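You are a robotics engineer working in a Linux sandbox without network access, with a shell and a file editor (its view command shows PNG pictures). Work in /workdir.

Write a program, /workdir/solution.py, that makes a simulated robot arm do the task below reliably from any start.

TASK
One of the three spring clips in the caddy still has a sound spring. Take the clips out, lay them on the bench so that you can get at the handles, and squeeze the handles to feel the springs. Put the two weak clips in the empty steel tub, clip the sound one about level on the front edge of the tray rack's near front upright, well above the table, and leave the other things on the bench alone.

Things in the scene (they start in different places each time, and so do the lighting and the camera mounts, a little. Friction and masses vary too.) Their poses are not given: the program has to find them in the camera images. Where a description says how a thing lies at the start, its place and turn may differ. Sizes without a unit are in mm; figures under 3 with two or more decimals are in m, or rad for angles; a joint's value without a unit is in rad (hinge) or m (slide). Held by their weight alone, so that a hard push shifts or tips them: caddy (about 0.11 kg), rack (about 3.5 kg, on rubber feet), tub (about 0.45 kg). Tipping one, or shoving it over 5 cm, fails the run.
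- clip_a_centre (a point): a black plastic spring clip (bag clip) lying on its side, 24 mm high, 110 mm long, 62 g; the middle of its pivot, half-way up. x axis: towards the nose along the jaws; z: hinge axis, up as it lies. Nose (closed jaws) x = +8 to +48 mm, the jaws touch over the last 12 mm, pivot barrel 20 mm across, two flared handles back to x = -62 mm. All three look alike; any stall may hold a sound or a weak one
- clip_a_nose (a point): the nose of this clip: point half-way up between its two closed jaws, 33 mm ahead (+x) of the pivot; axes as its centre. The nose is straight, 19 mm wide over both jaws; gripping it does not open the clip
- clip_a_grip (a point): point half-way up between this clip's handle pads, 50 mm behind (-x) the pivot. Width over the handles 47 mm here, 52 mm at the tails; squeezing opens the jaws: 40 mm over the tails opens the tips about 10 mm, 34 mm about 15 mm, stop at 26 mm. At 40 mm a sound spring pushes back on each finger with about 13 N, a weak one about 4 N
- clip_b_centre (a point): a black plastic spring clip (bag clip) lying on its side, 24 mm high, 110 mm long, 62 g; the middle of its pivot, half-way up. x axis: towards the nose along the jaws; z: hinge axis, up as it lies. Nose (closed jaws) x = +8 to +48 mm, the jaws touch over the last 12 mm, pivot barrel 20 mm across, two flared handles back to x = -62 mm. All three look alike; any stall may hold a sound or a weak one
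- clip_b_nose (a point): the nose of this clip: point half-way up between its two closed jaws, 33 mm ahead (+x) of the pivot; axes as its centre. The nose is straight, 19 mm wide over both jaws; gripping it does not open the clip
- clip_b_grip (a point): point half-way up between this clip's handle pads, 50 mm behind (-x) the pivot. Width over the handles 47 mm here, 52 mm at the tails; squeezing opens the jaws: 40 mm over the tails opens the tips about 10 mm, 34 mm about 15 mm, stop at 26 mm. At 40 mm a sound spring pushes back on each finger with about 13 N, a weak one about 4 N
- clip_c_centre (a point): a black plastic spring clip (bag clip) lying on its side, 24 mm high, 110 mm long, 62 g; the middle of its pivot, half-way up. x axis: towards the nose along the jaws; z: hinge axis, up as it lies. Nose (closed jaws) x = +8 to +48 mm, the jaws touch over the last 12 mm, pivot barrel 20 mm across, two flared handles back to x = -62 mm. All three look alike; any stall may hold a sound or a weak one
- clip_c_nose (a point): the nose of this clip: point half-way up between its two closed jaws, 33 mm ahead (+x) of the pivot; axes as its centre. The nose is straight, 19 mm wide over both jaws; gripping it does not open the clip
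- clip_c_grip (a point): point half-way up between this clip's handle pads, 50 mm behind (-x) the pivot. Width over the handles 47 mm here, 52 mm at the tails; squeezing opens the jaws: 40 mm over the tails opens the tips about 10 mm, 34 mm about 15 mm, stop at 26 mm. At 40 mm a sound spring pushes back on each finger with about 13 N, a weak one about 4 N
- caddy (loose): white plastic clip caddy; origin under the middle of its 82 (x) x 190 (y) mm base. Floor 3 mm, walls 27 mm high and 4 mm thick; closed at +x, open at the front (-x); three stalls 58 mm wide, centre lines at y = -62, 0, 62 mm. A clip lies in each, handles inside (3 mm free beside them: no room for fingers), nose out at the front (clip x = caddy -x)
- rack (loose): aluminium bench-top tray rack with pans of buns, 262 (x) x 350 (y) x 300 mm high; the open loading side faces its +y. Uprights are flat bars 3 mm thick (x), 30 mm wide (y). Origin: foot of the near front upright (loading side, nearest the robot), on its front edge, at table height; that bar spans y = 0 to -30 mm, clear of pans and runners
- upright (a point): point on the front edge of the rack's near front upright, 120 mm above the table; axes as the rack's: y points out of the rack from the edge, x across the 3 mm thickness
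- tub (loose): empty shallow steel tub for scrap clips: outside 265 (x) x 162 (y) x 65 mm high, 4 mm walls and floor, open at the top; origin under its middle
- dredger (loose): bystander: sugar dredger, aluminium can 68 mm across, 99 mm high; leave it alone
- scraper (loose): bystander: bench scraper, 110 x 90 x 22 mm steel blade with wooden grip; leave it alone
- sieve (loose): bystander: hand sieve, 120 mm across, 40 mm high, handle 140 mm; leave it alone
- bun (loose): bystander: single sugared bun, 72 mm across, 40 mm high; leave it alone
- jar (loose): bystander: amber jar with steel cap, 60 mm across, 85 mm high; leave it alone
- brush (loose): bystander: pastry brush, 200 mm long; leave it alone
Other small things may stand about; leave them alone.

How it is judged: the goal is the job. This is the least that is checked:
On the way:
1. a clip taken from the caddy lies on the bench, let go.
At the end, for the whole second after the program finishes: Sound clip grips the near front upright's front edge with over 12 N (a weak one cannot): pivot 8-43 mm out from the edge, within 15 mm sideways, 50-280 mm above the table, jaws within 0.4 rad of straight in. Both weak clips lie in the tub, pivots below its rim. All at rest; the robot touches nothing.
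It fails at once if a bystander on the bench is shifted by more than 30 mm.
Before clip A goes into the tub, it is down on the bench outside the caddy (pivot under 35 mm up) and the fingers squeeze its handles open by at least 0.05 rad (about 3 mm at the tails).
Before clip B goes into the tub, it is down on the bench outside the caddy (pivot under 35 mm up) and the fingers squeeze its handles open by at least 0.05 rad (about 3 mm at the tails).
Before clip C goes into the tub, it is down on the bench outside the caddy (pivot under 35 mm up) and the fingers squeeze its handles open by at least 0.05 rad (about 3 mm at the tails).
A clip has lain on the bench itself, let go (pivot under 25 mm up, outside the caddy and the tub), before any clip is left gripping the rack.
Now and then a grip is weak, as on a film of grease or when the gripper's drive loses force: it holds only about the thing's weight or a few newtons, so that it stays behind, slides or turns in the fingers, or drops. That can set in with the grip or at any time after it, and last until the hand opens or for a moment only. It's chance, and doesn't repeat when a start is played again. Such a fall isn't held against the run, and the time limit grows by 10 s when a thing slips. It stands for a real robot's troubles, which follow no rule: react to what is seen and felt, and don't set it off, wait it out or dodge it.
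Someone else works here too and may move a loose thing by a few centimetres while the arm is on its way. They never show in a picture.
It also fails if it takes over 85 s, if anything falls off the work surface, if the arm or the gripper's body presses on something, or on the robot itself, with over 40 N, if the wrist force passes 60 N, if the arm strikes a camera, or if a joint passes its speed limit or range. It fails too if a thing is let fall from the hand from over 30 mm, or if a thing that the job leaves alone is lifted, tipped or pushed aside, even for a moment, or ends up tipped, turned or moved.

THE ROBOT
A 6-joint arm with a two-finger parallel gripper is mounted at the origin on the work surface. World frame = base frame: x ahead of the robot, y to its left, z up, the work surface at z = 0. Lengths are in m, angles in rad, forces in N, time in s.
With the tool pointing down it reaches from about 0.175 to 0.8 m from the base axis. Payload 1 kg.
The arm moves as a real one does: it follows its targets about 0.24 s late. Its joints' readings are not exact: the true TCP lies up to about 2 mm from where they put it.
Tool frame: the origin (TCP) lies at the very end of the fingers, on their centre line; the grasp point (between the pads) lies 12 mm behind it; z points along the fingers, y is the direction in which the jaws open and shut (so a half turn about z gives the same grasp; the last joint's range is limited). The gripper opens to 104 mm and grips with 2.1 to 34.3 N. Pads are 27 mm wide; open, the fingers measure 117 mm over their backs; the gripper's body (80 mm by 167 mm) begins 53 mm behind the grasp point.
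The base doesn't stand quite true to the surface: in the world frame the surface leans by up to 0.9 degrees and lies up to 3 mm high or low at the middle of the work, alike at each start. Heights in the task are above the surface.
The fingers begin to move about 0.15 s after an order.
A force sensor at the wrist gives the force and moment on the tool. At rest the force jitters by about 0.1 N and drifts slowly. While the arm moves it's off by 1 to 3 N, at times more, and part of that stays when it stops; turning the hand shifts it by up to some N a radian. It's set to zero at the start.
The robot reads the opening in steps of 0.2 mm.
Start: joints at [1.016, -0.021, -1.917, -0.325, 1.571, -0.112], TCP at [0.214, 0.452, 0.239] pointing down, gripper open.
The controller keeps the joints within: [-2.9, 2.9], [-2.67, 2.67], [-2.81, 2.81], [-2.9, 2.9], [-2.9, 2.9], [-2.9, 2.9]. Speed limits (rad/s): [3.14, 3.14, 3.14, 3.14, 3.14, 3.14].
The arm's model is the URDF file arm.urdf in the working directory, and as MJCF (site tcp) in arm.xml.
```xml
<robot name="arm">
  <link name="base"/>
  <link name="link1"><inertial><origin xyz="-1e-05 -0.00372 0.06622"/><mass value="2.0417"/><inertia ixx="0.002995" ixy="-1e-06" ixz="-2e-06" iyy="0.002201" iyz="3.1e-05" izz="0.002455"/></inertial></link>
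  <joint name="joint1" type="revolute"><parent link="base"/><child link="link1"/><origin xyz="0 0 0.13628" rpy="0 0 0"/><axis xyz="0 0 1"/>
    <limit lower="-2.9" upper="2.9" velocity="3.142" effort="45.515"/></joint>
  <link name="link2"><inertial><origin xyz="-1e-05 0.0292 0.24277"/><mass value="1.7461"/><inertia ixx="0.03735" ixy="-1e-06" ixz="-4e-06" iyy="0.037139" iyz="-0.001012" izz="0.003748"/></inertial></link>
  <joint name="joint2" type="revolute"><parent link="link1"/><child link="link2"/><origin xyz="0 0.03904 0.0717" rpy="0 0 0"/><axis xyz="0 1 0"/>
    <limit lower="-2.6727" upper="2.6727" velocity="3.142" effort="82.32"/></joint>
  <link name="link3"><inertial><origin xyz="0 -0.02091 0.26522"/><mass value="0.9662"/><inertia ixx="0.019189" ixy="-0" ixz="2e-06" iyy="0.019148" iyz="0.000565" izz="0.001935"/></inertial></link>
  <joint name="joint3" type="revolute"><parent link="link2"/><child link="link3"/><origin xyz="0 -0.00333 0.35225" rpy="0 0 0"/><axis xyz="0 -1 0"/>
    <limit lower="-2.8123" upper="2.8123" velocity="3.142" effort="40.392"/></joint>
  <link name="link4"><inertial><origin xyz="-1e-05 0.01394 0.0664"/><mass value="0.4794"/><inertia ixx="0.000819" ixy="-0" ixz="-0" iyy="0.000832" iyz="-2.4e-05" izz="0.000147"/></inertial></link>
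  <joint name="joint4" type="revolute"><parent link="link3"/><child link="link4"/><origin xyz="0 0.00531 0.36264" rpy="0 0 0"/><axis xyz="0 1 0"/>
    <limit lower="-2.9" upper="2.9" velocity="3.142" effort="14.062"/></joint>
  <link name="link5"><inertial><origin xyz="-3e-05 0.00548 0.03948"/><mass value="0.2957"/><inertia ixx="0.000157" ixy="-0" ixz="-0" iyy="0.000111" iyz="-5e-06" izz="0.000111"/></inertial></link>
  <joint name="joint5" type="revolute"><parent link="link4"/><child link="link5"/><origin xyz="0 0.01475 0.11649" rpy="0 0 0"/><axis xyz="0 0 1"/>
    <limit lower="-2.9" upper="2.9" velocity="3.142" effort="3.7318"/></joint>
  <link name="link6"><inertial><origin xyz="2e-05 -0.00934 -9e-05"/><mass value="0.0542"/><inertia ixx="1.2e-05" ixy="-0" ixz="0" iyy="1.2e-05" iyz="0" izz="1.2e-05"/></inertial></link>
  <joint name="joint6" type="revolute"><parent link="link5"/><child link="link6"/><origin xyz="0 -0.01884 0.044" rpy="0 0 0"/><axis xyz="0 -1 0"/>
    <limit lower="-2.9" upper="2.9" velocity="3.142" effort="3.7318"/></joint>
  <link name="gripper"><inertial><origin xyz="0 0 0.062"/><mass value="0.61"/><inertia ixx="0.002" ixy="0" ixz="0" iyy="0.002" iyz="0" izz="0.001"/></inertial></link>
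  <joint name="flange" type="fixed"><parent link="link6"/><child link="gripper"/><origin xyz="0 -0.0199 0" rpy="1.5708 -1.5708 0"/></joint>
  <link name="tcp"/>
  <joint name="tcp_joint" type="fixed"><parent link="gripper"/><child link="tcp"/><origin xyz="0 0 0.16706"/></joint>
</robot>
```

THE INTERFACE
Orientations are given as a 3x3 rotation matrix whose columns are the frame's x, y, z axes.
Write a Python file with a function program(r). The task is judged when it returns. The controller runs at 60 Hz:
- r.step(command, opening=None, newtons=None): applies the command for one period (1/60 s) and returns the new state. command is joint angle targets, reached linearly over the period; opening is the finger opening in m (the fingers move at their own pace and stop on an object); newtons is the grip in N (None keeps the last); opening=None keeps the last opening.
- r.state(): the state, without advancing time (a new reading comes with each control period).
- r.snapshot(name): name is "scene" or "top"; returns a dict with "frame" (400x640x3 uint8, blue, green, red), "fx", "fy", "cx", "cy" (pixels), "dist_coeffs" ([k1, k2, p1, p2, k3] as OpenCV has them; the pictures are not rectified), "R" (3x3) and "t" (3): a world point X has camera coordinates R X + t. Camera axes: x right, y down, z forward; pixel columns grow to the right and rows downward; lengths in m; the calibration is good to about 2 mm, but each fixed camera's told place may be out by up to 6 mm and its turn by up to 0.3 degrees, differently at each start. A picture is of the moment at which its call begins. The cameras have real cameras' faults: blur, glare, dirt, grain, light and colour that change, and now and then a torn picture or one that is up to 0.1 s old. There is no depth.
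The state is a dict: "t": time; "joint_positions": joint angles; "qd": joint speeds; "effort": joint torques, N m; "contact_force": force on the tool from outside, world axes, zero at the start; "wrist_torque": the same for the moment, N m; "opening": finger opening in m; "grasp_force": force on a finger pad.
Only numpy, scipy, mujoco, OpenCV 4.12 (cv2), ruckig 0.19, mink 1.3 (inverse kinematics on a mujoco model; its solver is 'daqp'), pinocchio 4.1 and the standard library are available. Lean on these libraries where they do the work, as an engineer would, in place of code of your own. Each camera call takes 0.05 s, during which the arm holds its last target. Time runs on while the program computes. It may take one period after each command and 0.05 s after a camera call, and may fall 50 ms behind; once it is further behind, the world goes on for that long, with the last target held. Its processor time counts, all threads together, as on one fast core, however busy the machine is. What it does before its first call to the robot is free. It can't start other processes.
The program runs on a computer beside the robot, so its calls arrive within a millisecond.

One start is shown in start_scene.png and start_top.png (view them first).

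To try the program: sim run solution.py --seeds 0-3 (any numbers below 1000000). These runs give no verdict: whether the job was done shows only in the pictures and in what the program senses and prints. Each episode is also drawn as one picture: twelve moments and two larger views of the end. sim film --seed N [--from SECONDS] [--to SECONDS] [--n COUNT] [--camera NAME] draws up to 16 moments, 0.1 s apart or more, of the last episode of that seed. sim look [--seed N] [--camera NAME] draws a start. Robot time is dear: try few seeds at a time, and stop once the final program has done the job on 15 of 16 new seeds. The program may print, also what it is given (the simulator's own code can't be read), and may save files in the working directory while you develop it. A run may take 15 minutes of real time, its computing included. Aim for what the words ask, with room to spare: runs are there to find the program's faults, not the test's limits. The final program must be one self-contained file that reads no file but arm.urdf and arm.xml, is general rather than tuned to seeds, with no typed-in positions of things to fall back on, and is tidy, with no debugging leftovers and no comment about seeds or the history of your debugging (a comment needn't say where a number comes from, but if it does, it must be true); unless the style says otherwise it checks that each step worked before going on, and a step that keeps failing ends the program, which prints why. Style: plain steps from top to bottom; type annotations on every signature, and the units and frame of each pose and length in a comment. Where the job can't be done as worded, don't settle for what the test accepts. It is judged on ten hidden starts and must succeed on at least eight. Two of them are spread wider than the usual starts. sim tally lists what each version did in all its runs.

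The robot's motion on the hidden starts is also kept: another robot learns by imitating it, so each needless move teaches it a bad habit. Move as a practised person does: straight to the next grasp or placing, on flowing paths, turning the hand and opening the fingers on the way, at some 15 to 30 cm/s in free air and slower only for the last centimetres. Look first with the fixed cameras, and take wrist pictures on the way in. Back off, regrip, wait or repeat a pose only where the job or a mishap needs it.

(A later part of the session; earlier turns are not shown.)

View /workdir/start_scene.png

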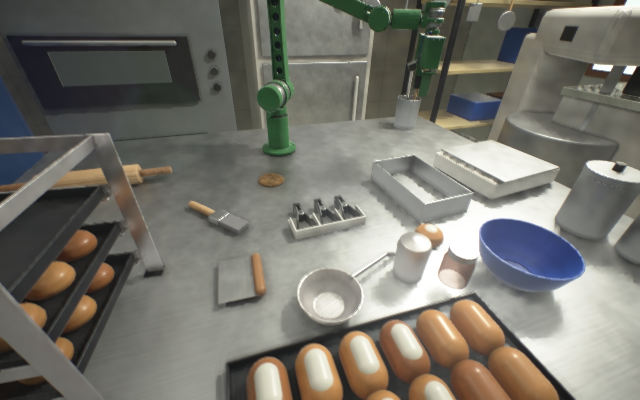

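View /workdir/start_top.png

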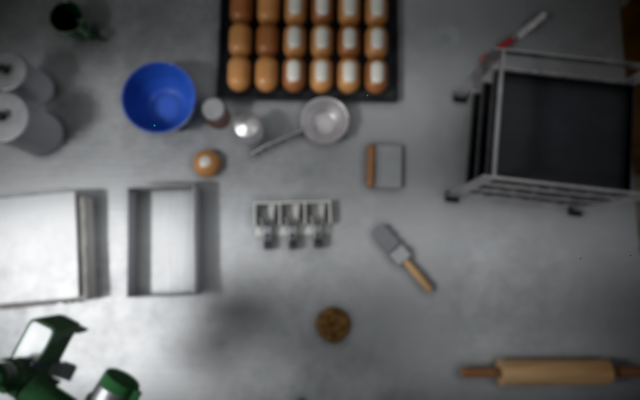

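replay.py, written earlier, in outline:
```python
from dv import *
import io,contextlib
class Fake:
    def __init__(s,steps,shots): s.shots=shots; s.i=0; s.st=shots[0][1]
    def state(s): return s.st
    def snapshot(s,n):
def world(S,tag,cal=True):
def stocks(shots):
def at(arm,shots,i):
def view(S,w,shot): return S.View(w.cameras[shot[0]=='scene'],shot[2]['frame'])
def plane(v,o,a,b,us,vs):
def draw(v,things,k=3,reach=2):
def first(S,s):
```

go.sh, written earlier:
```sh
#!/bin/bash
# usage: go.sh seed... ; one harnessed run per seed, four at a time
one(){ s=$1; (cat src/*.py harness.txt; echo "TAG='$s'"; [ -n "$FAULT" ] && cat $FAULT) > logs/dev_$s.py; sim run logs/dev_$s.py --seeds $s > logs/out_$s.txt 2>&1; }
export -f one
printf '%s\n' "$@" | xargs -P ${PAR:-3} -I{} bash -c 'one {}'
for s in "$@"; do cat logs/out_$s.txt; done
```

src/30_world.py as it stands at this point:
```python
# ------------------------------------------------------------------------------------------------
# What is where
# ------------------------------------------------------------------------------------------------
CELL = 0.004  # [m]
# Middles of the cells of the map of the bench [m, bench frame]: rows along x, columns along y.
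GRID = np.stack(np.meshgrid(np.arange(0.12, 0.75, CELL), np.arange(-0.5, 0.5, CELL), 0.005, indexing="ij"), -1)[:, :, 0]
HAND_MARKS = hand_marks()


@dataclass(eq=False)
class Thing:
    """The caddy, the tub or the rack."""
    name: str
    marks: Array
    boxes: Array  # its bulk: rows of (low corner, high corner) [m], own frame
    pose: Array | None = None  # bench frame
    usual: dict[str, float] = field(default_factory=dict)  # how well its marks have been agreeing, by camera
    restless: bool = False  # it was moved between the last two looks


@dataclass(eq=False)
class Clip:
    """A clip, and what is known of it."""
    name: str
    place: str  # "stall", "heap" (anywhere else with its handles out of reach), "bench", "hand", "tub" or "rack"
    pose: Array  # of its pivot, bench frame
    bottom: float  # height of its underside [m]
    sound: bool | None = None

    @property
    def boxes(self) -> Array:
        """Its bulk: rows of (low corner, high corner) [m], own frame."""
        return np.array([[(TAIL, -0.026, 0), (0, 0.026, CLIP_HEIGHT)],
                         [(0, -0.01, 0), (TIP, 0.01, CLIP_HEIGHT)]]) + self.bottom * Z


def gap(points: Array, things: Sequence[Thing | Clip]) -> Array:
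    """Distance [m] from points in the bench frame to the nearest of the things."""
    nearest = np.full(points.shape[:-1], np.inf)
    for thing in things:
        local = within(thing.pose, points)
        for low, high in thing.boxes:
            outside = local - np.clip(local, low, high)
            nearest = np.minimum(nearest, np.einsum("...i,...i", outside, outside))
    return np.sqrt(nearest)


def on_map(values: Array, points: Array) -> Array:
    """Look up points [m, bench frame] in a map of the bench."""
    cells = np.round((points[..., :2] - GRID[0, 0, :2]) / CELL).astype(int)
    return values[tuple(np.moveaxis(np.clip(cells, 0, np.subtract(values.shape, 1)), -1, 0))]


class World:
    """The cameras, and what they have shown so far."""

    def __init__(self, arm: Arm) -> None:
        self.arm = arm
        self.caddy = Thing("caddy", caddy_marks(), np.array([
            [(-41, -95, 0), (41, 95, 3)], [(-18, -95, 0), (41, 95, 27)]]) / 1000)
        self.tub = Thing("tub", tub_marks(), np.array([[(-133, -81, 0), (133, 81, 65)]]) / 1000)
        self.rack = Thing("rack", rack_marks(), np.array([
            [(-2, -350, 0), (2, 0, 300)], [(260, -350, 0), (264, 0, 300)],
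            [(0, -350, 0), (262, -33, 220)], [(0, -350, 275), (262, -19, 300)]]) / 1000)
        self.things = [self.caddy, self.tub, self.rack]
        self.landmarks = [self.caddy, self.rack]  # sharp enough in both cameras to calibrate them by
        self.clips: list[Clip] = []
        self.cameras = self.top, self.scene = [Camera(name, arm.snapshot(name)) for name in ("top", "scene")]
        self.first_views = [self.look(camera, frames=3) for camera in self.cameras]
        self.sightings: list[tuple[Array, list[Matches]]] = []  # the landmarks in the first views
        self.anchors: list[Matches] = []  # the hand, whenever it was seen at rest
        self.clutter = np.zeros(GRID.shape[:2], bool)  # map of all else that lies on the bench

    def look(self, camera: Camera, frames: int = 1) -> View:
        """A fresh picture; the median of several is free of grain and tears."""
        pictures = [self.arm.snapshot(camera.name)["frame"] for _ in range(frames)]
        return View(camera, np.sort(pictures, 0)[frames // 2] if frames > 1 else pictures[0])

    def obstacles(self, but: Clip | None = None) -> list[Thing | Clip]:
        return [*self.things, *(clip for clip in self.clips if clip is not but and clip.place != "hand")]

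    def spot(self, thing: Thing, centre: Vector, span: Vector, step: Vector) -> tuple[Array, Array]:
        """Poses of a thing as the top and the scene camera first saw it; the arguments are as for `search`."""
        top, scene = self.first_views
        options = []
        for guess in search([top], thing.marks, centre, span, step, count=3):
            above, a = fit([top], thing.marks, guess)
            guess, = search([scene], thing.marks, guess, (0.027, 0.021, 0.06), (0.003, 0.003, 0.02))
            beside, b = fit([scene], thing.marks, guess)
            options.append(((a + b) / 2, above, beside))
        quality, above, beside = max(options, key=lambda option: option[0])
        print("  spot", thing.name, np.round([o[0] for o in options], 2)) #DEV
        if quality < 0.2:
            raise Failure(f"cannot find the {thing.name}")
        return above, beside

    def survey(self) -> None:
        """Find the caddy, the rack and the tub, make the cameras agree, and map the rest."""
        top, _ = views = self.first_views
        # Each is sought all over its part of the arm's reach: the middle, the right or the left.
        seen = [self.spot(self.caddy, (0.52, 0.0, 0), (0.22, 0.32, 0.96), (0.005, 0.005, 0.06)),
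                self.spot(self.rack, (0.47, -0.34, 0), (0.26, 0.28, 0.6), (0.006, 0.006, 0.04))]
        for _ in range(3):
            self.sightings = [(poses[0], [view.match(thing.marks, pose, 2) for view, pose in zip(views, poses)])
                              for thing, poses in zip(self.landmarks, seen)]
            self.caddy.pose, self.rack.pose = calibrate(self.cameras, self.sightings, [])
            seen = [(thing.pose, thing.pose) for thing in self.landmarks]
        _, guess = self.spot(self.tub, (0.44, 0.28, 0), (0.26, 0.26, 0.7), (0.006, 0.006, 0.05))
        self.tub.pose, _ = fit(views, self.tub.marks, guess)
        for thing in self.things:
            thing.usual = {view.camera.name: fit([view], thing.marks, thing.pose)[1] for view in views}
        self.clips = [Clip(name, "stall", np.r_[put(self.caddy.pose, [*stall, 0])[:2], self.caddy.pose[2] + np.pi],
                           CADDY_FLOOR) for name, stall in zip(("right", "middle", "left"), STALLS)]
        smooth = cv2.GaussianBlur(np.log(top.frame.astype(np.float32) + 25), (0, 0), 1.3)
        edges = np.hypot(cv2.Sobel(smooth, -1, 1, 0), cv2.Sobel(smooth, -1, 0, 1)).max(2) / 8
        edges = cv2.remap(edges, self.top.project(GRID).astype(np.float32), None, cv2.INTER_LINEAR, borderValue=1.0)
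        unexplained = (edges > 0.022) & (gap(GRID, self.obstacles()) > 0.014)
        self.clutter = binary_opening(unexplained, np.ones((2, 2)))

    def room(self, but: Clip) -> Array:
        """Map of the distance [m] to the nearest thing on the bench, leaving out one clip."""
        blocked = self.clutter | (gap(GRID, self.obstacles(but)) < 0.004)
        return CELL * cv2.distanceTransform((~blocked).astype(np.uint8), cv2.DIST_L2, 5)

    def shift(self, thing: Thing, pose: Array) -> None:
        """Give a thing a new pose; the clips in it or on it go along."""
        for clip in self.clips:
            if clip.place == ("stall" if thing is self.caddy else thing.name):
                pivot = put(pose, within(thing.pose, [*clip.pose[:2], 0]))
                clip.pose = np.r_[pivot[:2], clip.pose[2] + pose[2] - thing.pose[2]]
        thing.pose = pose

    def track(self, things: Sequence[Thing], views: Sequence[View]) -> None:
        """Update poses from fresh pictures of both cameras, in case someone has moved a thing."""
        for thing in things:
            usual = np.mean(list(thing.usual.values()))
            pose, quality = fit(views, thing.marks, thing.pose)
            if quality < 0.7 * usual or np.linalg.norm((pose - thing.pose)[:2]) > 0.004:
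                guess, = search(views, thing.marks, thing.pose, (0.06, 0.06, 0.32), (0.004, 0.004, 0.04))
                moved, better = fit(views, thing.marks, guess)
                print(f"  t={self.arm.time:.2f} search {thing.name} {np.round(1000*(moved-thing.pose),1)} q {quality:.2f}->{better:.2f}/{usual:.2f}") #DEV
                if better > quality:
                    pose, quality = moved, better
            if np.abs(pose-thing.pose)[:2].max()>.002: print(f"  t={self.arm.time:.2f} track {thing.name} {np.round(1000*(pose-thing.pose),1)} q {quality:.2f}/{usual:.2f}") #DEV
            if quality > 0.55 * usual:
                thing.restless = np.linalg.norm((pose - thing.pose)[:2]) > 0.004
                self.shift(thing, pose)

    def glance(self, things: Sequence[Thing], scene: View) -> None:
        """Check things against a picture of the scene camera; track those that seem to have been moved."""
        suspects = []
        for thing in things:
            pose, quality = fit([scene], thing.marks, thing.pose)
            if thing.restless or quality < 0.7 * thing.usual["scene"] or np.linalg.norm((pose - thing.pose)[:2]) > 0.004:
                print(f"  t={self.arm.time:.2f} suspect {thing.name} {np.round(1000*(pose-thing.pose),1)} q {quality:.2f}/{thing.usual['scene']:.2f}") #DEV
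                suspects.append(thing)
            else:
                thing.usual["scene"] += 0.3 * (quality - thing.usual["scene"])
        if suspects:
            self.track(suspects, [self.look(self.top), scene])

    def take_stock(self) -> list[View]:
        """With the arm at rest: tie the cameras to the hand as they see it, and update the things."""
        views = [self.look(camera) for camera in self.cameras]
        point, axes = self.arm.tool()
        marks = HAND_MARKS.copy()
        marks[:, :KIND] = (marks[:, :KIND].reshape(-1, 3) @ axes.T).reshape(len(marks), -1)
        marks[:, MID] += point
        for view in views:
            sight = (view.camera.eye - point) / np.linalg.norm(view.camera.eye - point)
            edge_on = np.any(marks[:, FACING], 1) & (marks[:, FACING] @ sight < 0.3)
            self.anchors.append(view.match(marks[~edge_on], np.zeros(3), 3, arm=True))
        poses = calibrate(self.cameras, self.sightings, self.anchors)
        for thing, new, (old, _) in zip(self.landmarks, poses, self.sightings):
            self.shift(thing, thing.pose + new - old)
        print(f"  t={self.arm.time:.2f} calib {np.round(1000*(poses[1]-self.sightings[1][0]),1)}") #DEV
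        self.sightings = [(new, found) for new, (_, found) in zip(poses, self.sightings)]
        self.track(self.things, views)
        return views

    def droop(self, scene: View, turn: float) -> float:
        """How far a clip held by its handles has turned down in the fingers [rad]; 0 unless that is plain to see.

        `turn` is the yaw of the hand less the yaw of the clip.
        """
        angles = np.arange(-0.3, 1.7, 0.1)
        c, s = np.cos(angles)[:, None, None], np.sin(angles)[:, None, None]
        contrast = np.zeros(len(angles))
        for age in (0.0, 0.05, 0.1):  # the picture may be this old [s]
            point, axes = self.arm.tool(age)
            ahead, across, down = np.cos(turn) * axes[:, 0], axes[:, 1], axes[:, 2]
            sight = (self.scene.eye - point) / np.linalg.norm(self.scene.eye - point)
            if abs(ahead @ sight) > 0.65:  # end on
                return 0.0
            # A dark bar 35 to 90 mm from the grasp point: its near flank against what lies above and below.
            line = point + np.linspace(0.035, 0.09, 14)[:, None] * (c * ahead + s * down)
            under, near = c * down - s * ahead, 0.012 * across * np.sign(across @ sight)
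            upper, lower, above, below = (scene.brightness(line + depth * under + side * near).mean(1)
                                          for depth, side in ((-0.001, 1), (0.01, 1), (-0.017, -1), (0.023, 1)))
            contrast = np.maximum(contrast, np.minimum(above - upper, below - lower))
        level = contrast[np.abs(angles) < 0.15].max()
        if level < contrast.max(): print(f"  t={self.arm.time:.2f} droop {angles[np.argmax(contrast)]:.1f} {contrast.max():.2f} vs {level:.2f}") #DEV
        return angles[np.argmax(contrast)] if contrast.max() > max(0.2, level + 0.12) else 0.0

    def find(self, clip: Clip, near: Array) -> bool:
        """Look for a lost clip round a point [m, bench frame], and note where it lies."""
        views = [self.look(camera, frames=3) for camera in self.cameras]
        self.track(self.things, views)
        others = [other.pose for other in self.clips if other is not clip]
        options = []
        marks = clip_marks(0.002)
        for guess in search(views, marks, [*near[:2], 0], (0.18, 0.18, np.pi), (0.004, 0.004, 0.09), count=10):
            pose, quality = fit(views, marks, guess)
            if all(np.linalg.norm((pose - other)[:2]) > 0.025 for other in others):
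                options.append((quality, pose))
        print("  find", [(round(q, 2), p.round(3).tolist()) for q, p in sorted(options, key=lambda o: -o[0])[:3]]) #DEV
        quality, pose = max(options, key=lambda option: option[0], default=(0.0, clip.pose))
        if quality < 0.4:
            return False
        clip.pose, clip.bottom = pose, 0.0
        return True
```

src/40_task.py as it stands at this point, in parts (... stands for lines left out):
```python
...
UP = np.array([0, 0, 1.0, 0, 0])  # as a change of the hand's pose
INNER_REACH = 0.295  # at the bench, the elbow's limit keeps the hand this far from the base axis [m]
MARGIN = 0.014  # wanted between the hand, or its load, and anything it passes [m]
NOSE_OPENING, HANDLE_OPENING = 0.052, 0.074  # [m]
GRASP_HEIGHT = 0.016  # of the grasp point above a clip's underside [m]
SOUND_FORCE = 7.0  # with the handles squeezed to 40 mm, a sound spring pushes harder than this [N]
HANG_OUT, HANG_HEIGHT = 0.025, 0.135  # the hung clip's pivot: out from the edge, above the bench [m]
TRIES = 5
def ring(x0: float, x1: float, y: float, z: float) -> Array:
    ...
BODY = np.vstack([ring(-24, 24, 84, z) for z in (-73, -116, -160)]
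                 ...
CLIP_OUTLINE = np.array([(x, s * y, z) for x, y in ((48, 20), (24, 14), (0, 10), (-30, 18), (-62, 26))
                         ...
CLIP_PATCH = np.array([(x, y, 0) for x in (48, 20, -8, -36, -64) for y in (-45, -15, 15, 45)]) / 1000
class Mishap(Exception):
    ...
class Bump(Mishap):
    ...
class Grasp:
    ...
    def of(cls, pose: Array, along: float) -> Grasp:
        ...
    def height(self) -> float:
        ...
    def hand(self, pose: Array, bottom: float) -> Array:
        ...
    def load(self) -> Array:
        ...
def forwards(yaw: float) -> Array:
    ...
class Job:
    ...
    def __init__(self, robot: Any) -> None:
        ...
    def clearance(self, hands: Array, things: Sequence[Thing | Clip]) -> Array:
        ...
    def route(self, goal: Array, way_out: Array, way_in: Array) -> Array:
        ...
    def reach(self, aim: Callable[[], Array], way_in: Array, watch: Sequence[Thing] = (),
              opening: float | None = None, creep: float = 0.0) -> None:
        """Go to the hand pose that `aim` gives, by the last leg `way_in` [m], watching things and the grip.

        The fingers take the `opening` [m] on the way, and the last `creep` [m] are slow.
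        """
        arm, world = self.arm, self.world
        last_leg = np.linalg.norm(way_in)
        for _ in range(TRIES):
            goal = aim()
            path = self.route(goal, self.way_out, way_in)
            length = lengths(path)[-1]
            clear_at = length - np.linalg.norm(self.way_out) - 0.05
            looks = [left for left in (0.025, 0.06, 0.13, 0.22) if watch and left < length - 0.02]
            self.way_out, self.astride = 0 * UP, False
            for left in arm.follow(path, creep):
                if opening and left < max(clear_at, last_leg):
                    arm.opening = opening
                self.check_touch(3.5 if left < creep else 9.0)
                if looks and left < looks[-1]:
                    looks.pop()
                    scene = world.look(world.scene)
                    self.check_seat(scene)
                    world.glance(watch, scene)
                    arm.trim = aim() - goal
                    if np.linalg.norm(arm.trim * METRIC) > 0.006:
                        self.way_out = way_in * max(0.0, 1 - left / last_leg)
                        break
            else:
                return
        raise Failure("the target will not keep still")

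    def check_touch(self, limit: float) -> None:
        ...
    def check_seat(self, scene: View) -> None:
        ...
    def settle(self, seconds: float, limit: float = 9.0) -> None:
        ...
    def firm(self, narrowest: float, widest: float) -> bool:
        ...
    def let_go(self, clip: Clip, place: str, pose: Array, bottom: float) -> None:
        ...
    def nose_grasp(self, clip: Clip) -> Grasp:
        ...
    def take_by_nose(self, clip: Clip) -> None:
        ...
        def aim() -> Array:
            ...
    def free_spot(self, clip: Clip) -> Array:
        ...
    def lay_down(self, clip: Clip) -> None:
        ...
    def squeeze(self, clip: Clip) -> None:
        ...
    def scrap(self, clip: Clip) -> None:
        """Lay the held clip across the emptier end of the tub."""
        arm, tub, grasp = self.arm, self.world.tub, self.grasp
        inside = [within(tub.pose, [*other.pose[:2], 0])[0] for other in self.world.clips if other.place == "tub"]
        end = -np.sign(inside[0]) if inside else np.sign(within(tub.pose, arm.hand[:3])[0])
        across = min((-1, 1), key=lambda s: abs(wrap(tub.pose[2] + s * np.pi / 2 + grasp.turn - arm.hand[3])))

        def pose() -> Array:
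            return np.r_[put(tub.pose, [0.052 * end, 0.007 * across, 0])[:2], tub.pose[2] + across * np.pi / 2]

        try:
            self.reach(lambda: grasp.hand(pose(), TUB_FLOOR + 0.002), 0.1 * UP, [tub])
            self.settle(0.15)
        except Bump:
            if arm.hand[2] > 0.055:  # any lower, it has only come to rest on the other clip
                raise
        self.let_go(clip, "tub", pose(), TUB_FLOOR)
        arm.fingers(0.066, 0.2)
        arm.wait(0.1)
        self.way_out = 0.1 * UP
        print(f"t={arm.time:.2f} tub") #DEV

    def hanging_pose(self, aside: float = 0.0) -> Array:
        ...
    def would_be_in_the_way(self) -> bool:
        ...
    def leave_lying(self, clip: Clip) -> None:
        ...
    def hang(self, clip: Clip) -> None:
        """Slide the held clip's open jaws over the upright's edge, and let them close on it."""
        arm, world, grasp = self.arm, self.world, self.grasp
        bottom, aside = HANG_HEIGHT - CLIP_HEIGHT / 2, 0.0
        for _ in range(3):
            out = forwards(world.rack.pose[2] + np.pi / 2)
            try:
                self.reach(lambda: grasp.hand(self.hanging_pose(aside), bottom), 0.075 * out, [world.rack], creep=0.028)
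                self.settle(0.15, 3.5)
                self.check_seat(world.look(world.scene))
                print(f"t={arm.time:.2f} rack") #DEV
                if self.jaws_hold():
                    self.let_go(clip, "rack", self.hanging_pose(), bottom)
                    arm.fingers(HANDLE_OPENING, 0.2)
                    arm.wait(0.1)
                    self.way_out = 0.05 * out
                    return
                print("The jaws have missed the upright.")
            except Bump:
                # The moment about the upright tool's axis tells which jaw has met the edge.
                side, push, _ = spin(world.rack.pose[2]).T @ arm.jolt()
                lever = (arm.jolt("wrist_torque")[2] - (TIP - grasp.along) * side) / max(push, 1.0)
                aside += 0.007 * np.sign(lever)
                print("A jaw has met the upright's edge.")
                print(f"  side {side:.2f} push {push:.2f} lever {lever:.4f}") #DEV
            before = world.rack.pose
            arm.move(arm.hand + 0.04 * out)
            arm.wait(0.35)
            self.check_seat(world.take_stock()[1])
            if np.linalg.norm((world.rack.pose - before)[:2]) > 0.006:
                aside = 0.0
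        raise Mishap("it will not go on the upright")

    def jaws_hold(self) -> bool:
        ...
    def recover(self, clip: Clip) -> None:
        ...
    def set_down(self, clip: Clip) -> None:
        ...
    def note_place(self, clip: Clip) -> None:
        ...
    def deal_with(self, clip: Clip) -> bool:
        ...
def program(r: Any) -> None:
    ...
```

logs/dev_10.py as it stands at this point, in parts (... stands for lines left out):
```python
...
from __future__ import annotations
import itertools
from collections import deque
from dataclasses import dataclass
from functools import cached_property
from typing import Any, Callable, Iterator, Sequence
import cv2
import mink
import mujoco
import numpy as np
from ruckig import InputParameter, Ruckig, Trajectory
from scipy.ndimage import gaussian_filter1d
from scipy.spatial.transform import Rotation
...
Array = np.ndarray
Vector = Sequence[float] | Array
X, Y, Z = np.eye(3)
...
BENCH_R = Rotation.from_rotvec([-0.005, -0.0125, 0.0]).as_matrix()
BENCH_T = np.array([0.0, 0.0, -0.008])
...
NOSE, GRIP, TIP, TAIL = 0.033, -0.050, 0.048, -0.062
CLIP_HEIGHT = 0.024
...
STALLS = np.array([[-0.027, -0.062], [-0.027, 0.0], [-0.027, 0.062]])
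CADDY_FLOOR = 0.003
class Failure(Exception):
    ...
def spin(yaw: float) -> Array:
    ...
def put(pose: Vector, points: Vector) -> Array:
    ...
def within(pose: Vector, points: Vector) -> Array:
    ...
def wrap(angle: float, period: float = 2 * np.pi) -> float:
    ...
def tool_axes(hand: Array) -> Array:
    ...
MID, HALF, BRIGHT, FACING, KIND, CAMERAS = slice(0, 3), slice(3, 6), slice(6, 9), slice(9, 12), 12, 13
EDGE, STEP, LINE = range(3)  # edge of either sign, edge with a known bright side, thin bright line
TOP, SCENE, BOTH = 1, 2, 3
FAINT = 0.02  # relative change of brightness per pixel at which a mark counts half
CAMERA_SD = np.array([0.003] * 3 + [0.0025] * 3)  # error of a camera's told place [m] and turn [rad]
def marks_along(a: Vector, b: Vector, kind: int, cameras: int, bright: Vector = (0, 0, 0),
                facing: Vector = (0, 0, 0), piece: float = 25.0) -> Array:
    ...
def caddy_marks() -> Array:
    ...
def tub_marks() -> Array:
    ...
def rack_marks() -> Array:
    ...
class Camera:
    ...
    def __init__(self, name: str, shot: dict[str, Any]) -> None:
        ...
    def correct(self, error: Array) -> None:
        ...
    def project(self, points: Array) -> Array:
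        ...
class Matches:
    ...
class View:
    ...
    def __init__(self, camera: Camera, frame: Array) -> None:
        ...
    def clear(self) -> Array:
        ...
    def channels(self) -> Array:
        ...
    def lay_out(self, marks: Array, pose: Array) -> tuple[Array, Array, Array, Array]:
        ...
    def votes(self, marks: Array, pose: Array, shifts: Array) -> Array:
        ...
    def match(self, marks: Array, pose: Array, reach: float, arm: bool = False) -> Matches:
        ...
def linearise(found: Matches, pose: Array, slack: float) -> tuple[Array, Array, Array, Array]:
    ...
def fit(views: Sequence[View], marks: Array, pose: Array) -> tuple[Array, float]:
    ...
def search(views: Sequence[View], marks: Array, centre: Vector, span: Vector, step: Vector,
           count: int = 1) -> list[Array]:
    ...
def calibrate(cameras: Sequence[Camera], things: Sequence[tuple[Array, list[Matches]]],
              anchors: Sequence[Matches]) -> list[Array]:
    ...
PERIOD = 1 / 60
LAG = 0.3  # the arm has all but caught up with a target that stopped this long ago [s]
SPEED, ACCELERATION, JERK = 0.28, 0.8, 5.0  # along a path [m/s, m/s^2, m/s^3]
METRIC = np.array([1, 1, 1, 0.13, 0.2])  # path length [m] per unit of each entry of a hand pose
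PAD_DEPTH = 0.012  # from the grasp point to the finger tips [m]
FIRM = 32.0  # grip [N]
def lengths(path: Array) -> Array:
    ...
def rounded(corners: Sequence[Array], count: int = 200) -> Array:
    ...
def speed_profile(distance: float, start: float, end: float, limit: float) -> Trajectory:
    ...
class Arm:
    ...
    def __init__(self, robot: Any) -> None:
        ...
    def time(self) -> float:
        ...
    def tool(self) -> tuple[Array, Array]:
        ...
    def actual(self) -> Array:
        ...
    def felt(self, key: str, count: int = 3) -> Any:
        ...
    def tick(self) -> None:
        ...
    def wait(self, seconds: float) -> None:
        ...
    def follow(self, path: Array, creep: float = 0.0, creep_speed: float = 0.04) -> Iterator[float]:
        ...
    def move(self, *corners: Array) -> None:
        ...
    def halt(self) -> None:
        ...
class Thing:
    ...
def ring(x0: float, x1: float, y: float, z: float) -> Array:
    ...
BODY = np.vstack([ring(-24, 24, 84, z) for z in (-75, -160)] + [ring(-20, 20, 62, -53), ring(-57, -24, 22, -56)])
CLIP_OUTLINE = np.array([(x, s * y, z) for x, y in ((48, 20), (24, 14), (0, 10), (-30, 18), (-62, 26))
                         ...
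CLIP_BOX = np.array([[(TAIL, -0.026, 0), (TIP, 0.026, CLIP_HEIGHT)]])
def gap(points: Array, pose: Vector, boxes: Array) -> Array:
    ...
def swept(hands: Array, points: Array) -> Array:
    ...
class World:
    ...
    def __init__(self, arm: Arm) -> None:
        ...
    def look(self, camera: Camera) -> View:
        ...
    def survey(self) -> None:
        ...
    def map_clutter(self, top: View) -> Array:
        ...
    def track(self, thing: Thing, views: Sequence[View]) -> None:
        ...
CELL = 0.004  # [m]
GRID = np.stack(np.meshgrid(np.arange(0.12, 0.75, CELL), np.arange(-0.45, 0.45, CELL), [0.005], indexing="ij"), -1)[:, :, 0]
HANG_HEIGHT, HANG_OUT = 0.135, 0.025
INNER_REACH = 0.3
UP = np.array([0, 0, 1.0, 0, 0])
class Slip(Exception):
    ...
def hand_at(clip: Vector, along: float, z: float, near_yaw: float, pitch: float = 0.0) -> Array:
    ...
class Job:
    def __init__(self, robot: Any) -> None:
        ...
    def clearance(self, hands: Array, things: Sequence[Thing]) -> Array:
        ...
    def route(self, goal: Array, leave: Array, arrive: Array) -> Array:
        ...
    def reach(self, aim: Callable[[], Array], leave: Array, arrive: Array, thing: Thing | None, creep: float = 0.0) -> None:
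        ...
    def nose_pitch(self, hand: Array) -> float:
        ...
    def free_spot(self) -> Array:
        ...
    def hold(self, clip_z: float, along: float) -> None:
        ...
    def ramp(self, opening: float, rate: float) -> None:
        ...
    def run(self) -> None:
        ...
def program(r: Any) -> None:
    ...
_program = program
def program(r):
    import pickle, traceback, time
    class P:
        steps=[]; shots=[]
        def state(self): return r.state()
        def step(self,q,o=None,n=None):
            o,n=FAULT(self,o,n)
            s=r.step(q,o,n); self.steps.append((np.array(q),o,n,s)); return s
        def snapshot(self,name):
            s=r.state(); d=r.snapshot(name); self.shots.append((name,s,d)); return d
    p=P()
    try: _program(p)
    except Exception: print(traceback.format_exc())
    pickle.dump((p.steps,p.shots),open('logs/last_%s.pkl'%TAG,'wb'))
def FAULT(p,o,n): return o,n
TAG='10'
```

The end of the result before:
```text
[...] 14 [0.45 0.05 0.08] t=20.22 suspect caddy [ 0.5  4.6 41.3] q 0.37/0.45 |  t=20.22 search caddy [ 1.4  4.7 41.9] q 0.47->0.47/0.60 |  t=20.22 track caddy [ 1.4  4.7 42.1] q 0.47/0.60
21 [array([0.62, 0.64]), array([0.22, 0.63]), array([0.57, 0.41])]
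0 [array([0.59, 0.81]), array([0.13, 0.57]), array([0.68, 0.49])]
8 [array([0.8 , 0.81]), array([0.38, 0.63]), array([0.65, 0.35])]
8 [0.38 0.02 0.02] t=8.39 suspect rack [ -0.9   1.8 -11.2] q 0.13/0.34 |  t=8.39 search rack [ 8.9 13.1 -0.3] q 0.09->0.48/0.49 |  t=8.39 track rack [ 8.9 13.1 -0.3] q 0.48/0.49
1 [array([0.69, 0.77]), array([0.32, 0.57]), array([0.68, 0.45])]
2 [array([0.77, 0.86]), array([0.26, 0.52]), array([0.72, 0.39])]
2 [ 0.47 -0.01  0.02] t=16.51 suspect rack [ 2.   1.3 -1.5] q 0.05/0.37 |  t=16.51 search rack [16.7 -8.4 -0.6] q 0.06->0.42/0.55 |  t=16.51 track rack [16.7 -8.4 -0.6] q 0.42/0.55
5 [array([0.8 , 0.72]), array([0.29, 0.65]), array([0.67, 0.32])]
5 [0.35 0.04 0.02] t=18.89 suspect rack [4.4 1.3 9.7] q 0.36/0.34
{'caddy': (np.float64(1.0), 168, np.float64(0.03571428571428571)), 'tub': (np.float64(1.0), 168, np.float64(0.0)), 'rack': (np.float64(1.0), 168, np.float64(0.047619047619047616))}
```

```bash
cd /workdir; cat > t14.py <<'E'
from replay import *
S=mod()
for s in range(24):
    with contextlib.redirect_stdout(io.StringIO()): w=first(S,s)
    top,scene=w.first_views
    for c in w.cameras: c.correct(np.zeros(6))
    for t,reg in ((w.caddy,((0.52, 0.0, 0), (0.22, 0.32, 0.96), (0.005, 0.005, 0.06))),(w.rack,((0.47, -0.34, 0), (0.26, 0.28, 0.6), (0.006, 0.006, 0.04)))):
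      out=[]
      for g in S.search([top],t.marks,*reg,count=2):
        a,qa=S.fit([top],t.marks,g); g2,=S.search([scene],t.marks,a,(0.027, 0.021, 0.04), (0.003, 0.003, 0.02)); b,qb=S.fit([scene],t.marks,g2); b2,qb2=S.fit([scene],t.marks,b)
        z=np.zeros((1,2)); out.append(f'{(1000*(a-t.pose)).round()} {qa:.2f} {(1000*(b-a)).round()} {qb:.2f} {qb2:.2f} v {top.votes(t.marks,a,z)[0]:.2f} {scene.votes(t.marks,b,z)[0]:.2f}')
      print(s,t.name,' || '.join(out))
E
python t14.py | sed 's/  */ /g'
```

```text
0 caddy [ 0. 2. -3.] 0.59 [-6. -1. 9.] 0.78 0.78 v 0.75 0.87 || [ 6. 64. -6.] 0.44 [-6. -0. -1.] 0.55 0.56 v 0.61 0.72
0 rack [-2. 1. -1.] 0.67 [-2. -2. 5.] 0.47 0.48 v 0.81 0.74 || [-1. 28. -2.] 0.37 [ -2. -26. -4.] 0.23 0.48 v 0.59 0.71
1 caddy [-5. 4. -4.] 0.69 [11. -9. 7.] 0.76 0.76 v 0.82 0.91 || [ 9. -56. -5.] 0.51 [ 5. 18. 6.] 0.26 0.28 v 0.61 0.63
1 rack [-5. 5. -5.] 0.59 [12. -7. 13.] 0.32 0.31 v 0.79 0.54 || [-1. 49. -5.] 0.29 [ 15. -20. -37.] 0.12 0.18 v 0.59 0.35
2 caddy [ 5. -1. -1.] 0.76 [-6. 0. 3.] 0.86 0.86 v 0.84 0.91 || [ 16. -42. -7.] 0.46 [ -0. -18. 13.] 0.62 0.62 v 0.70 0.69
2 rack [ 4. -0. -11.] 0.71 [-4. 3. 4.] 0.36 0.41 v 0.87 0.56 || [ 0. -83. -16.] 0.38 [-14. -7. -50.] 0.12 0.12 v 0.67 0.29
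3 caddy [ 1. -2. -2.] 0.70 [1. 2. 5.] 0.81 0.81 v 0.82 0.87 || [ 3. -46. 3.] 0.47 [ 2. -15. 3.] 0.63 0.63 v 0.70 0.77
3 rack [ 0. -3. 0.] 0.57 [ 3. 5. -2.] 0.39 0.40 v 0.86 0.68 || [ -1. -32. -3.] 0.27 [-1. -2. 21.] 0.17 0.20 v 0.66 0.62
4 caddy [-1. 0. -6.] 0.77 [-4. 3. 12.] 0.85 0.85 v 0.84 0.91 || [-35. 52. -5.] 0.52 [-3. -1. 26.] 0.09 0.61 v 0.67 0.75
4 rack [-3. 1. -4.] 0.60 [ 3. -2. 5.] 0.23 0.28 v 0.85 0.39 || [-1. 23. -7.] 0.27 [ 0. -23. 7.] 0.28 0.28 v 0.63 0.38
5 caddy [ 0. 1. -1.] 0.80 [-2. -2. 2.] 0.72 0.72 v 0.85 0.85 || [-14. -40. -8.] 0.55 [ -7. -19. 24.] 0.47 0.48 v 0.69 0.72
5 rack [-1. 3. -2.] 0.65 [-2. -8. 8.] 0.31 0.29 v 0.86 0.46 || [ 15. 23. -77.] 0.14 [ -1. 6. -19.] 0.25 0.26 v 0.56 0.42
6 caddy [-0. 0. -1.] 0.73 [-1. -2. 0.] 0.55 0.55 v 0.83 0.78 || [ 4. 62. -18.] 0.49 [-2. -1. 37.] 0.33 0.34 v 0.68 0.63
6 rack [-1. 0. -3.] 0.67 [ 0. -2. 2.] 0.38 0.38 v 0.83 0.68 || [-3. 35. 2.] 0.37 [ 2. -6. -7.] 0.31 0.30 v 0.61 0.51
7 caddy [ 1. -2. 1.] 0.75 [-1. 3. -3.] 0.65 0.65 v 0.85 0.87 || [ -6. -64. -6.] 0.52 [-1. 3. 12.] 0.59 0.59 v 0.62 0.69
7 rack [-0. -3. 1.] 0.63 [-0. 4. -1.] 0.42 0.44 v 0.83 0.47 || [-4. 38. 6.] 0.31 [ 3. -6. -11.] 0.30 0.30 v 0.61 0.36
8 caddy [-4. -1. -0.] 0.80 [ 8. 1. -2.] 0.79 0.79 v 0.86 0.85 || [-22. -60. -8.] 0.58 [13. 17. -1.] 0.30 0.37 v 0.62 0.62
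8 rack [-4. -2. -0.] 0.65 [ 9. 6. -7.] 0.20 0.34 v 0.86 0.71 || [ -2. -26. -2.] 0.21 [ 6. 27. 2.] 0.27 0.35 v 0.64 0.69
9 caddy [ 7. 2. -9.] 0.65 [-12. -2. 19.] 0.78 0.78 v 0.80 0.86 || [ -0. -42. -11.] 0.52 [-11. -3. 19.] 0.32 0.41 v 0.66 0.72
9 rack [ 4. 2. -3.] 0.59 [-6. -3. 5.] 0.38 0.37 v 0.86 0.57 || [ 5. 18. -3.] 0.30 [ -6. -20. 4.] 0.36 0.35 v 0.66 0.57
10 caddy [-2. 0. -4.] 0.75 [ 3. -0. 7.] 0.82 0.82 v 0.84 0.87 || [ -9. -61. -0.] 0.50 [ 4. -1. 9.] 0.60 0.61 v 0.64 0.69
10 rack [-3. -1. 1.] 0.41 [6. 2. 0.] 0.64 0.64 v 0.81 0.69 || [-7. 38. 0.] 0.29 [ 12. -6. -45.] 0.22 0.34 v 0.58 0.53
11 caddy [-3. 3. -2.] 0.74 [ 5. -6. 5.] 0.80 0.80 v 0.82 0.85 || [-34. -51. 2.] 0.49 [ 5. -6. -5.] 0.62 0.62 v 0.59 0.67
11 rack [-5. 2. 1.] 0.59 [ 9. -5. 1.] 0.41 0.41 v 0.80 0.57 || [-3. 37. 4.] 0.31 [ 13. -7. -35.] 0.22 0.23 v 0.54 0.40
12 caddy [-1. 3. -5.] 0.65 [ 8. -10. 7.] 0.79 0.79 v 0.82 0.89 || [-19. 62. 10.] 0.43 [ 8. -10. -3.] 0.61 0.61 v 0.60 0.73
12 rack [-1. 4. -5.] 0.62 [10. -2. 7.] 0.36 0.35 v 0.87 0.27 || [ 4. -91. -26.] 0.10 [-26. 15. -30.] 0.10 0.11 v 0.61 0.14
13 caddy [8. 3. 2.] 0.67 [-10. -7. -2.] 0.69 0.69 v 0.81 0.80 || [ 3. -39. 2.] 0.46 [ -9. -10. 13.] 0.35 0.42 v 0.63 0.64
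13 rack [ 7. 0. -1.] 0.50 [-8. -4. 9.] 0.35 0.40 v 0.84 0.51 || [ 8. 22. -25.] 0.17 [ -8. -24. 25.] 0.38 0.40 v 0.61 0.49
14 caddy [3. 2. 4.] 0.76 [-4. -3. 0.] 0.50 0.51 v 0.82 0.77 || [-19. -56. -1.] 0.62 [-4. -3. 11.] 0.42 0.42 v 0.69 0.65
14 rack [2. 1. 3.] 0.67 [-1. -2. -4.] 0.36 0.36 v 0.86 0.65 || [-1. 27. 6.] 0.34 [ 6. -19. -37.] 0.25 0.24 v 0.60 0.65
15 caddy [2. 0. 7.] 0.67 [ 0. -2. -19.] 0.47 0.53 v 0.79 0.71 || [-19. -37. -9.] 0.50 [-10. -18. 3.] 0.50 0.50 v 0.65 0.66
15 rack [ 1. -1. 4.] 0.47 [ 2. 2. -3.] 0.30 0.28 v 0.84 0.65 || [-2. 34. -0.] 0.32 [ 10. -21. -38.] 0.27 0.27 v 0.58 0.54
16 caddy [-4. -5. 2.] 0.79 [12. 6. -4.] 0.45 0.46 v 0.84 0.65 || [26. 50. 8.] 0.54 [12. 5. 2.] 0.29 0.29 v 0.65 0.54
16 rack [-6. -5. -3.] 0.40 [16. 9. 9.] 0.35 0.35 v 0.85 0.58 || [ -8. -90. -4.] 0.21 [-28. -18. 23.] 0.09 0.23 v 0.67 0.28
17 caddy [-6. 3. -4.] 0.79 [10. -4. 7.] 0.82 0.82 v 0.86 0.85 || [-18. -58. -12.] 0.55 [10. -4. 7.] 0.58 0.61 v 0.65 0.73
17 rack [-7. 2. 2.] 0.65 [12. -2. 1.] 0.44 0.44 v 0.84 0.56 || [-4. 40. 3.] 0.36 [11. -9. -1.] 0.36 0.36 v 0.62 0.36
18 caddy [-1. 0. 3.] 0.76 [ 5. -2. -4.] 0.80 0.80 v 0.84 0.89 || [ -4. -43. -4.] 0.42 [ 3. -20. -1.] 0.55 0.62 v 0.68 0.70
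18 rack [-1. 1. -1.] 0.64 [7. 0. 4.] 0.35 0.37 v 0.84 0.64 || [ 9. 24. -84.] 0.11 [ 6. -21. -24.] 0.21 0.21 v 0.51 0.61
19 caddy [ 4. 3. -1.] 0.74 [-8. -5. -1.] 0.77 0.77 v 0.83 0.85 || [ -4. -58. -4.] 0.54 [-8. -5. 2.] 0.55 0.56 v 0.60 0.69
19 rack [ 3. 2. -2.] 0.53 [-7. -4. 2.] 0.49 0.51 v 0.84 0.73 || [ 7. 39. -5.] 0.34 [ -6. -9. -12.] 0.29 0.31 v 0.60 0.55
20 caddy [ 3. -2. 3.] 0.71 [ 0. 1. -11.] 0.56 0.58 v 0.81 0.82 || [ -1. -46. 6.] 0.51 [ 1. -17. 27.] 0.25 0.41 v 0.68 0.63
20 rack [ 4. -3. -4.] 0.53 [-3. 4. -5.] 0.34 0.35 v 0.84 0.43 || [ 12. -100. -5.] 0.35 [ 31. -12. -80.] 0.04 0.10 v 0.60 0.34
21 caddy [ 7. 4. -4.] 0.62 [-14. -7. 14.] 0.64 0.64 v 0.77 0.77 || [ 3. 24. -2.] 0.38 [-10. -27. 12.] 0.64 0.64 v 0.68 0.77
21 rack [ 4. 2. -4.] 0.57 [-7. -5. 7.] 0.40 0.40 v 0.83 0.46 || [-0. 43. -4.] 0.32 [ -5. -16. -5.] 0.22 0.22 v 0.59 0.32
22 caddy [-0. -2. -1.] 0.71 [ 1. 2. -5.] 0.49 0.49 v 0.80 0.68 || [ 9. 59. -4.] 0.48 [ 2. 3. -8.] 0.40 0.40 v 0.59 0.46
22 rack [-1. -3. -5.] 0.62 [4. 5. 8.] 0.49 0.48 v 0.82 0.67 || [-3. 31. -2.] 0.35 [ 8. -22. -17.] 0.30 0.29 v 0.58 0.57
23 caddy [ 3. -1. -3.] 0.75 [-4. 1. 10.] 0.77 0.77 v 0.83 0.85 || [ 8. 17. -3.] 0.51 [ -8. -17. 10.] 0.77 0.77 v 0.64 0.85
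23 rack [ 2. -1. -2.] 0.63 [ 2. 1. 23.] 0.34 0.40 v 0.79 0.34 || [ 6. 39. 4.] 0.33 [-12. -12. -51.] 0.07 0.06 v 0.59 0.23
```

```bash
cd /workdir; python - <<'E'
s=open('src/30_world.py').read()
a=s.index('        options = []\n        for guess in search([top]'); b=s.index('    def survey(')
s=s[:a]+'''        options, still = [], np.zeros((1, 2))
        for guess in search([top], thing.marks, centre, span, step, count=3):
            above, _ = fit([top], thing.marks, guess)
            guess, = search([scene], thing.marks, above, (0.027, 0.021, 0.06), (0.003, 0.003, 0.02))
            beside, _ = fit([scene], thing.marks, guess)
            evidence = (2 * top.votes(thing.marks, above, still) + scene.votes(thing.marks, beside, still)) / 3
            options.append((evidence[0], above, beside))
        evidence, above, beside = max(options, key=lambda option: option[0])
        print("  spot", thing.name, np.round([o[0] for o in options], 2)) #DEV
        if evidence < 0.4:
            raise Failure(f"cannot find the {thing.name}")
        return above, beside

'''+s[b:]
open('src/30_world.py','w').write(s)
s=open('src/40_task.py').read()
s=s.replace('''                    world.glance(watch, scene)
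''','''                    world.glance(watch, scene, closely=not looks)
''')
s=s.replace('''            except Bump:
                # The moment''','''            except Bump:
                # The moment''')
a=s.index('            try:\n                self.reach(lambda: grasp.hand(self.hanging_pose(aside)'); b=s.index('            before = world.rack.pose')
s=s[:a]+'''            try:
                self.reach(lambda: grasp.hand(self.hanging_pose(aside), bottom), 0.075 * out, [world.rack], creep=0.028)
                self.settle(0.15, 3.5)
                home = True
            except Bump:
                # A jolt near the end only means that the jaws are as far on as they will go.
                home = within(world.rack.pose, arm.hand[:3])[1] + grasp.along < HANG_OUT + 0.008
                # Otherwise the moment about the tool's axis tells which jaw has met the edge.
                side, push, _ = arm.jolt() @ spin(world.rack.pose[2])
                aside += 0.007 * np.sign(arm.jolt("wrist_torque")[2] - (TIP - grasp.along) * side) * (push > 2)
                print(f"  t={arm.time:.2f} bump home {home} side {side:.2f} push {push:.2f} aside {aside:.4f}") #DEV
            if home:
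                self.check_seat(world.look(world.scene))
                print(f"t={arm.time:.2f} rack") #DEV
                if self.jaws_hold():
                    self.let_go(clip, "rack", self.hanging_pose(), bottom)
                    arm.fingers(HANDLE_OPENING, 0.2)
                    arm.wait(0.1)
                    self.way_out = 0.05 * out
                    return
            print("The jaws have missed the upright." if home else "A jaw has met the upright's edge.")
'''+s[b:]
open('src/40_task.py','w').write(s)
s=open('src/30_world.py').read()
s=s.replace('''scene: View) -> None:
        """Check things against a picture of the scene camera; track those that seem to have been moved."""
        suspects = []
        for thing in things:
''','''scene: View, closely: bool) -> None:
        """Check things against a picture of the scene camera; track those that seem to have been moved.

        With `closely`, the first of them is tracked in any case.
        """
        suspects = list(things[:closely])
        for thing in things[closely:]:
''')
open('src/30_world.py','w').write(s)
h=open('harness.txt').read()
h=h.replace("s=r.step(q,o,n); self.steps.append((np.array(q),o,n,s)); return s","s=r.step(q,o,n); self.steps.append((np.array(q),o,n,s)); return LIE(s)").replace("def state(self): return r.state()","def state(self): return LIE(r.state())")
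h=h.replace("def FAULT(p,o,n): return o,n\n",'''FAULTS={}   # firm grip number -> (delay, kind, seconds)
_F=dict(n=0,on=False,t0=0,act=None,lie=False,o=0,w=0)
def LIE(s): return dict(s,grasp_force=32.) if _F['lie'] and s['grasp_force']>1 else s
def FAULT(p,o,n):
    F=_F
    if not p.steps: return o,n
    s=p.steps[-1][3]
    if not F['on'] and s['grasp_force']>25 and o<.021: F.update(on=True,n=F['n']+1,t0=s['t'],o=o,w=s['opening'],act=None)
    if F['on'] and o>.047: F.update(on=False,lie=False)
    f=FAULTS.get(F['n']); F['lie']=False
    if F['on'] and f and f[0]<s['t']-F['t0']<f[0]+f[2]:
        if not F['act']: F['act']=1; print('   ### fault',f,'at',round(s['t'],2))
        if f[1]=='drop': return .06,n
        if f[1]=='weak': return o,2.1
        if f[1]=='grease': F['lie']=True; return o,(2.1 if F['w']<.021 else 5.2)
    return o,n
''')
open('harness.txt','w').write(h)
g=open('go.sh').read().replace('[ -n "$FAULT" ] && cat $FAULT','[ -n "$FAULT" ] && cat faults/$s')
open('go.sh','w').write(g)
E
mkdir -p faults
echo "FAULTS={1:(0.0,'drop',9),3:(1.0,'drop',9),5:(1.0,'drop',9)}" > faults/6
echo "FAULTS={1:(0.2,'weak',9),2:(0.5,'weak',9),4:(0.9,'weak',9)}" > faults/7
echo "FAULTS={1:(0.,'grease',9),2:(0.3,'grease',9),4:(1.0,'drop',9),5:(0.6,'drop',9)}" > faults/9
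FAULT=1 ./go.sh 6 7 9 | grep -v calib
```

```text
seed 6: ran (11.24 s, 0.66 s of it while the program computed)
  peaks (forces smoothed over 0.04 s; joint_speed as a share of its limit): {'wrist_N': 1.09, 'joint_speed': 0.3}
  printed:
      spot caddy [0.82 0.67 0.6 ]
      spot rack [0.78 0.59 0.5 ]
      spot tub [0.73 0.61 0.49]
    survey 0.6583 [([0.61, -0.015, -0.054], [0.73, 0.52]), ([0.361, 0.308, 0.105], [0.32, 0.57]), ([0.514, -0.319, 0.03], [0.68, 0.4])]
    t=4.31 nose pitch 0 along 0.0337 w 0.0184
      spot [ 0.44  -0.004 -1.622] 0.03
       ### fault (0.0, 'drop', 9) at 4.31
    Trouble with the right clip: it slipped in the fingers.
      t=4.49 [ 0.  -0.1  0.1] 0.02162 0.0
      find [(np.float64(0.22), [0.581, -0.077, 3.105]), (np.float64(0.18), [0.666, 0.069, 1.941]), (np.float64(0.12), [0.667, 0.004, -1.782])]
      find [(np.float64(0.16), [0.574, -0.096, 2.612]), (np.float64(0.12), [0.665, 0.072, 1.912]), (np.float64(0.12), [0.578, -0.077, 3.096])]
    Stopped: cannot find the right clip again.
seed 6 drawn, picture: /workdir/pics/film_38_6.png
1 run
seed 7: ran (13.31 s, 0.72 s of it while the program computed)
  peaks (forces smoothed over 0.04 s; joint_speed as a share of its limit): {'wrist_N': 1.39, 'joint_speed': 0.45}
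  printed:
      spot caddy [0.85 0.65 0.63]
      spot rack [0.71 0.55 0.45]
      spot tub [0.75 0.65 0.62]
    survey 0.65 [([0.532, 0.044, -0.106], [0.75, 0.65]), ([0.39, 0.324, -0.117], [0.14, 0.65]), ([0.504, -0.356, 0.067], [0.64, 0.46])]
      t=3.92 track tub [ 0.5 -2.2 -1.2] q 0.43/0.40
    t=4.00 nose pitch 0 along 0.0344 w 0.0184
      spot [ 0.376  0.06  -1.622] 0.03
       ### fault (0.2, 'weak', 9) at 4.18
    Trouble with the right clip: it slipped in the fingers.
      t=4.22 [ 0.2 -0.4  0.5] 0.018860000000000002 2.118685618042946
      spot [ 0.376  0.06  -1.622] 0.03
      t=9.32 search caddy [-50.8  44.8  60.2] q 0.08->0.42/0.70
      t=9.32 track caddy [-50.8  44.8  60.2] q 0.42/0.70
      t=9.32 search tub [ 1.1  8.4 72.2] q 0.20->0.46/0.40
      t=9.32 track tub [ 1.1  8.4 72.2] q 0.46/0.40
      find [(np.float64(0.37), [0.41, 0.069, -2.542]), (np.float64(0.22), [0.425, 0.052, -2.974]), (np.float64(0.21), [0.455, 0.218, 3.036])]
      t=11.60 search caddy [ 2.9 61.8 -9.4] q 0.42->0.63/0.70
      t=11.60 track caddy [ 2.9 61.8 -9.4] q 0.63/0.70
      find [(np.float64(0.37), [0.411, 0.069, -2.541]), (np.float64(0.21), [0.427, 0.1, 1.145]), (np.float64(0.18), [0.46, 0.043, -0.281])]
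    Stopped: cannot find the right clip again.
seed 7 drawn, picture: /workdir/pics/film_39_7.png
1 run
seed 9: ran (24.32 s, 0.66 s of it while the program computed)
  peaks (forces smoothed over 0.04 s; joint_speed as a share of its limit): {'wrist_N': 3.54, 'joint_speed': 0.68}
  printed:
      spot caddy [0.82 0.68 0.61]
      spot rack [0.76 0.63 0.54]
      spot tub [0.76 0.54 0.58]
    survey 0.625 [([0.579, 0.145, -0.141], [0.64, 0.78]), ([0.408, 0.363, 0.108], [0.42, 0.7]), ([0.42, -0.366, -0.003], [0.61, 0.35])]
      t=3.71 track tub [-0.  -3.8 -2.7] q 0.51/0.56
    t=3.79 nose pitch 0 along 0.0334 w 0.0184
      spot [ 0.4    0.108 -1.622] 0.03
       ### fault (0.0, 'grease', 9) at 3.79
    The right clip pushes back with 2.6 N: weak.
    t=7.53 squeezed rest 0.0513 along -0.0540 w 0.0255
       ### fault (0.3, 'grease', 9) at 7.83
    t=9.91 tub
    t=12.82 nose pitch 0 along 0.0333 w 0.0184
      spot [ 0.4    0.108 -1.622] 0.03
    The middle clip pushes back with 2.6 N: weak.
    t=16.61 squeezed rest 0.0513 along -0.0540 w 0.0255
       ### fault (1.0, 'drop', 9) at 17.61
    Trouble with the middle clip: it slipped in the fingers.
      t=17.86 [ 0.3  0.3 -0.1] 0.04347 1.9697056998847984
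      find [(np.float64(0.2), [0.425, 0.407, 0.018]), (np.float64(0.19), [0.339, 0.412, -0.266]), (np.float64(0.19), [0.411, 0.419, 0.35])]
      find [(np.float64(0.19), [0.373, 0.492, 0.143]), (np.float64(0.18), [0.342, 0.411, -0.269]), (np.float64(0.17), [0.425, 0.414, 0.169])]
    Stopped: cannot find the middle clip again.
seed 9 drawn, picture: /workdir/pics/film_40_9.png
1 run
```

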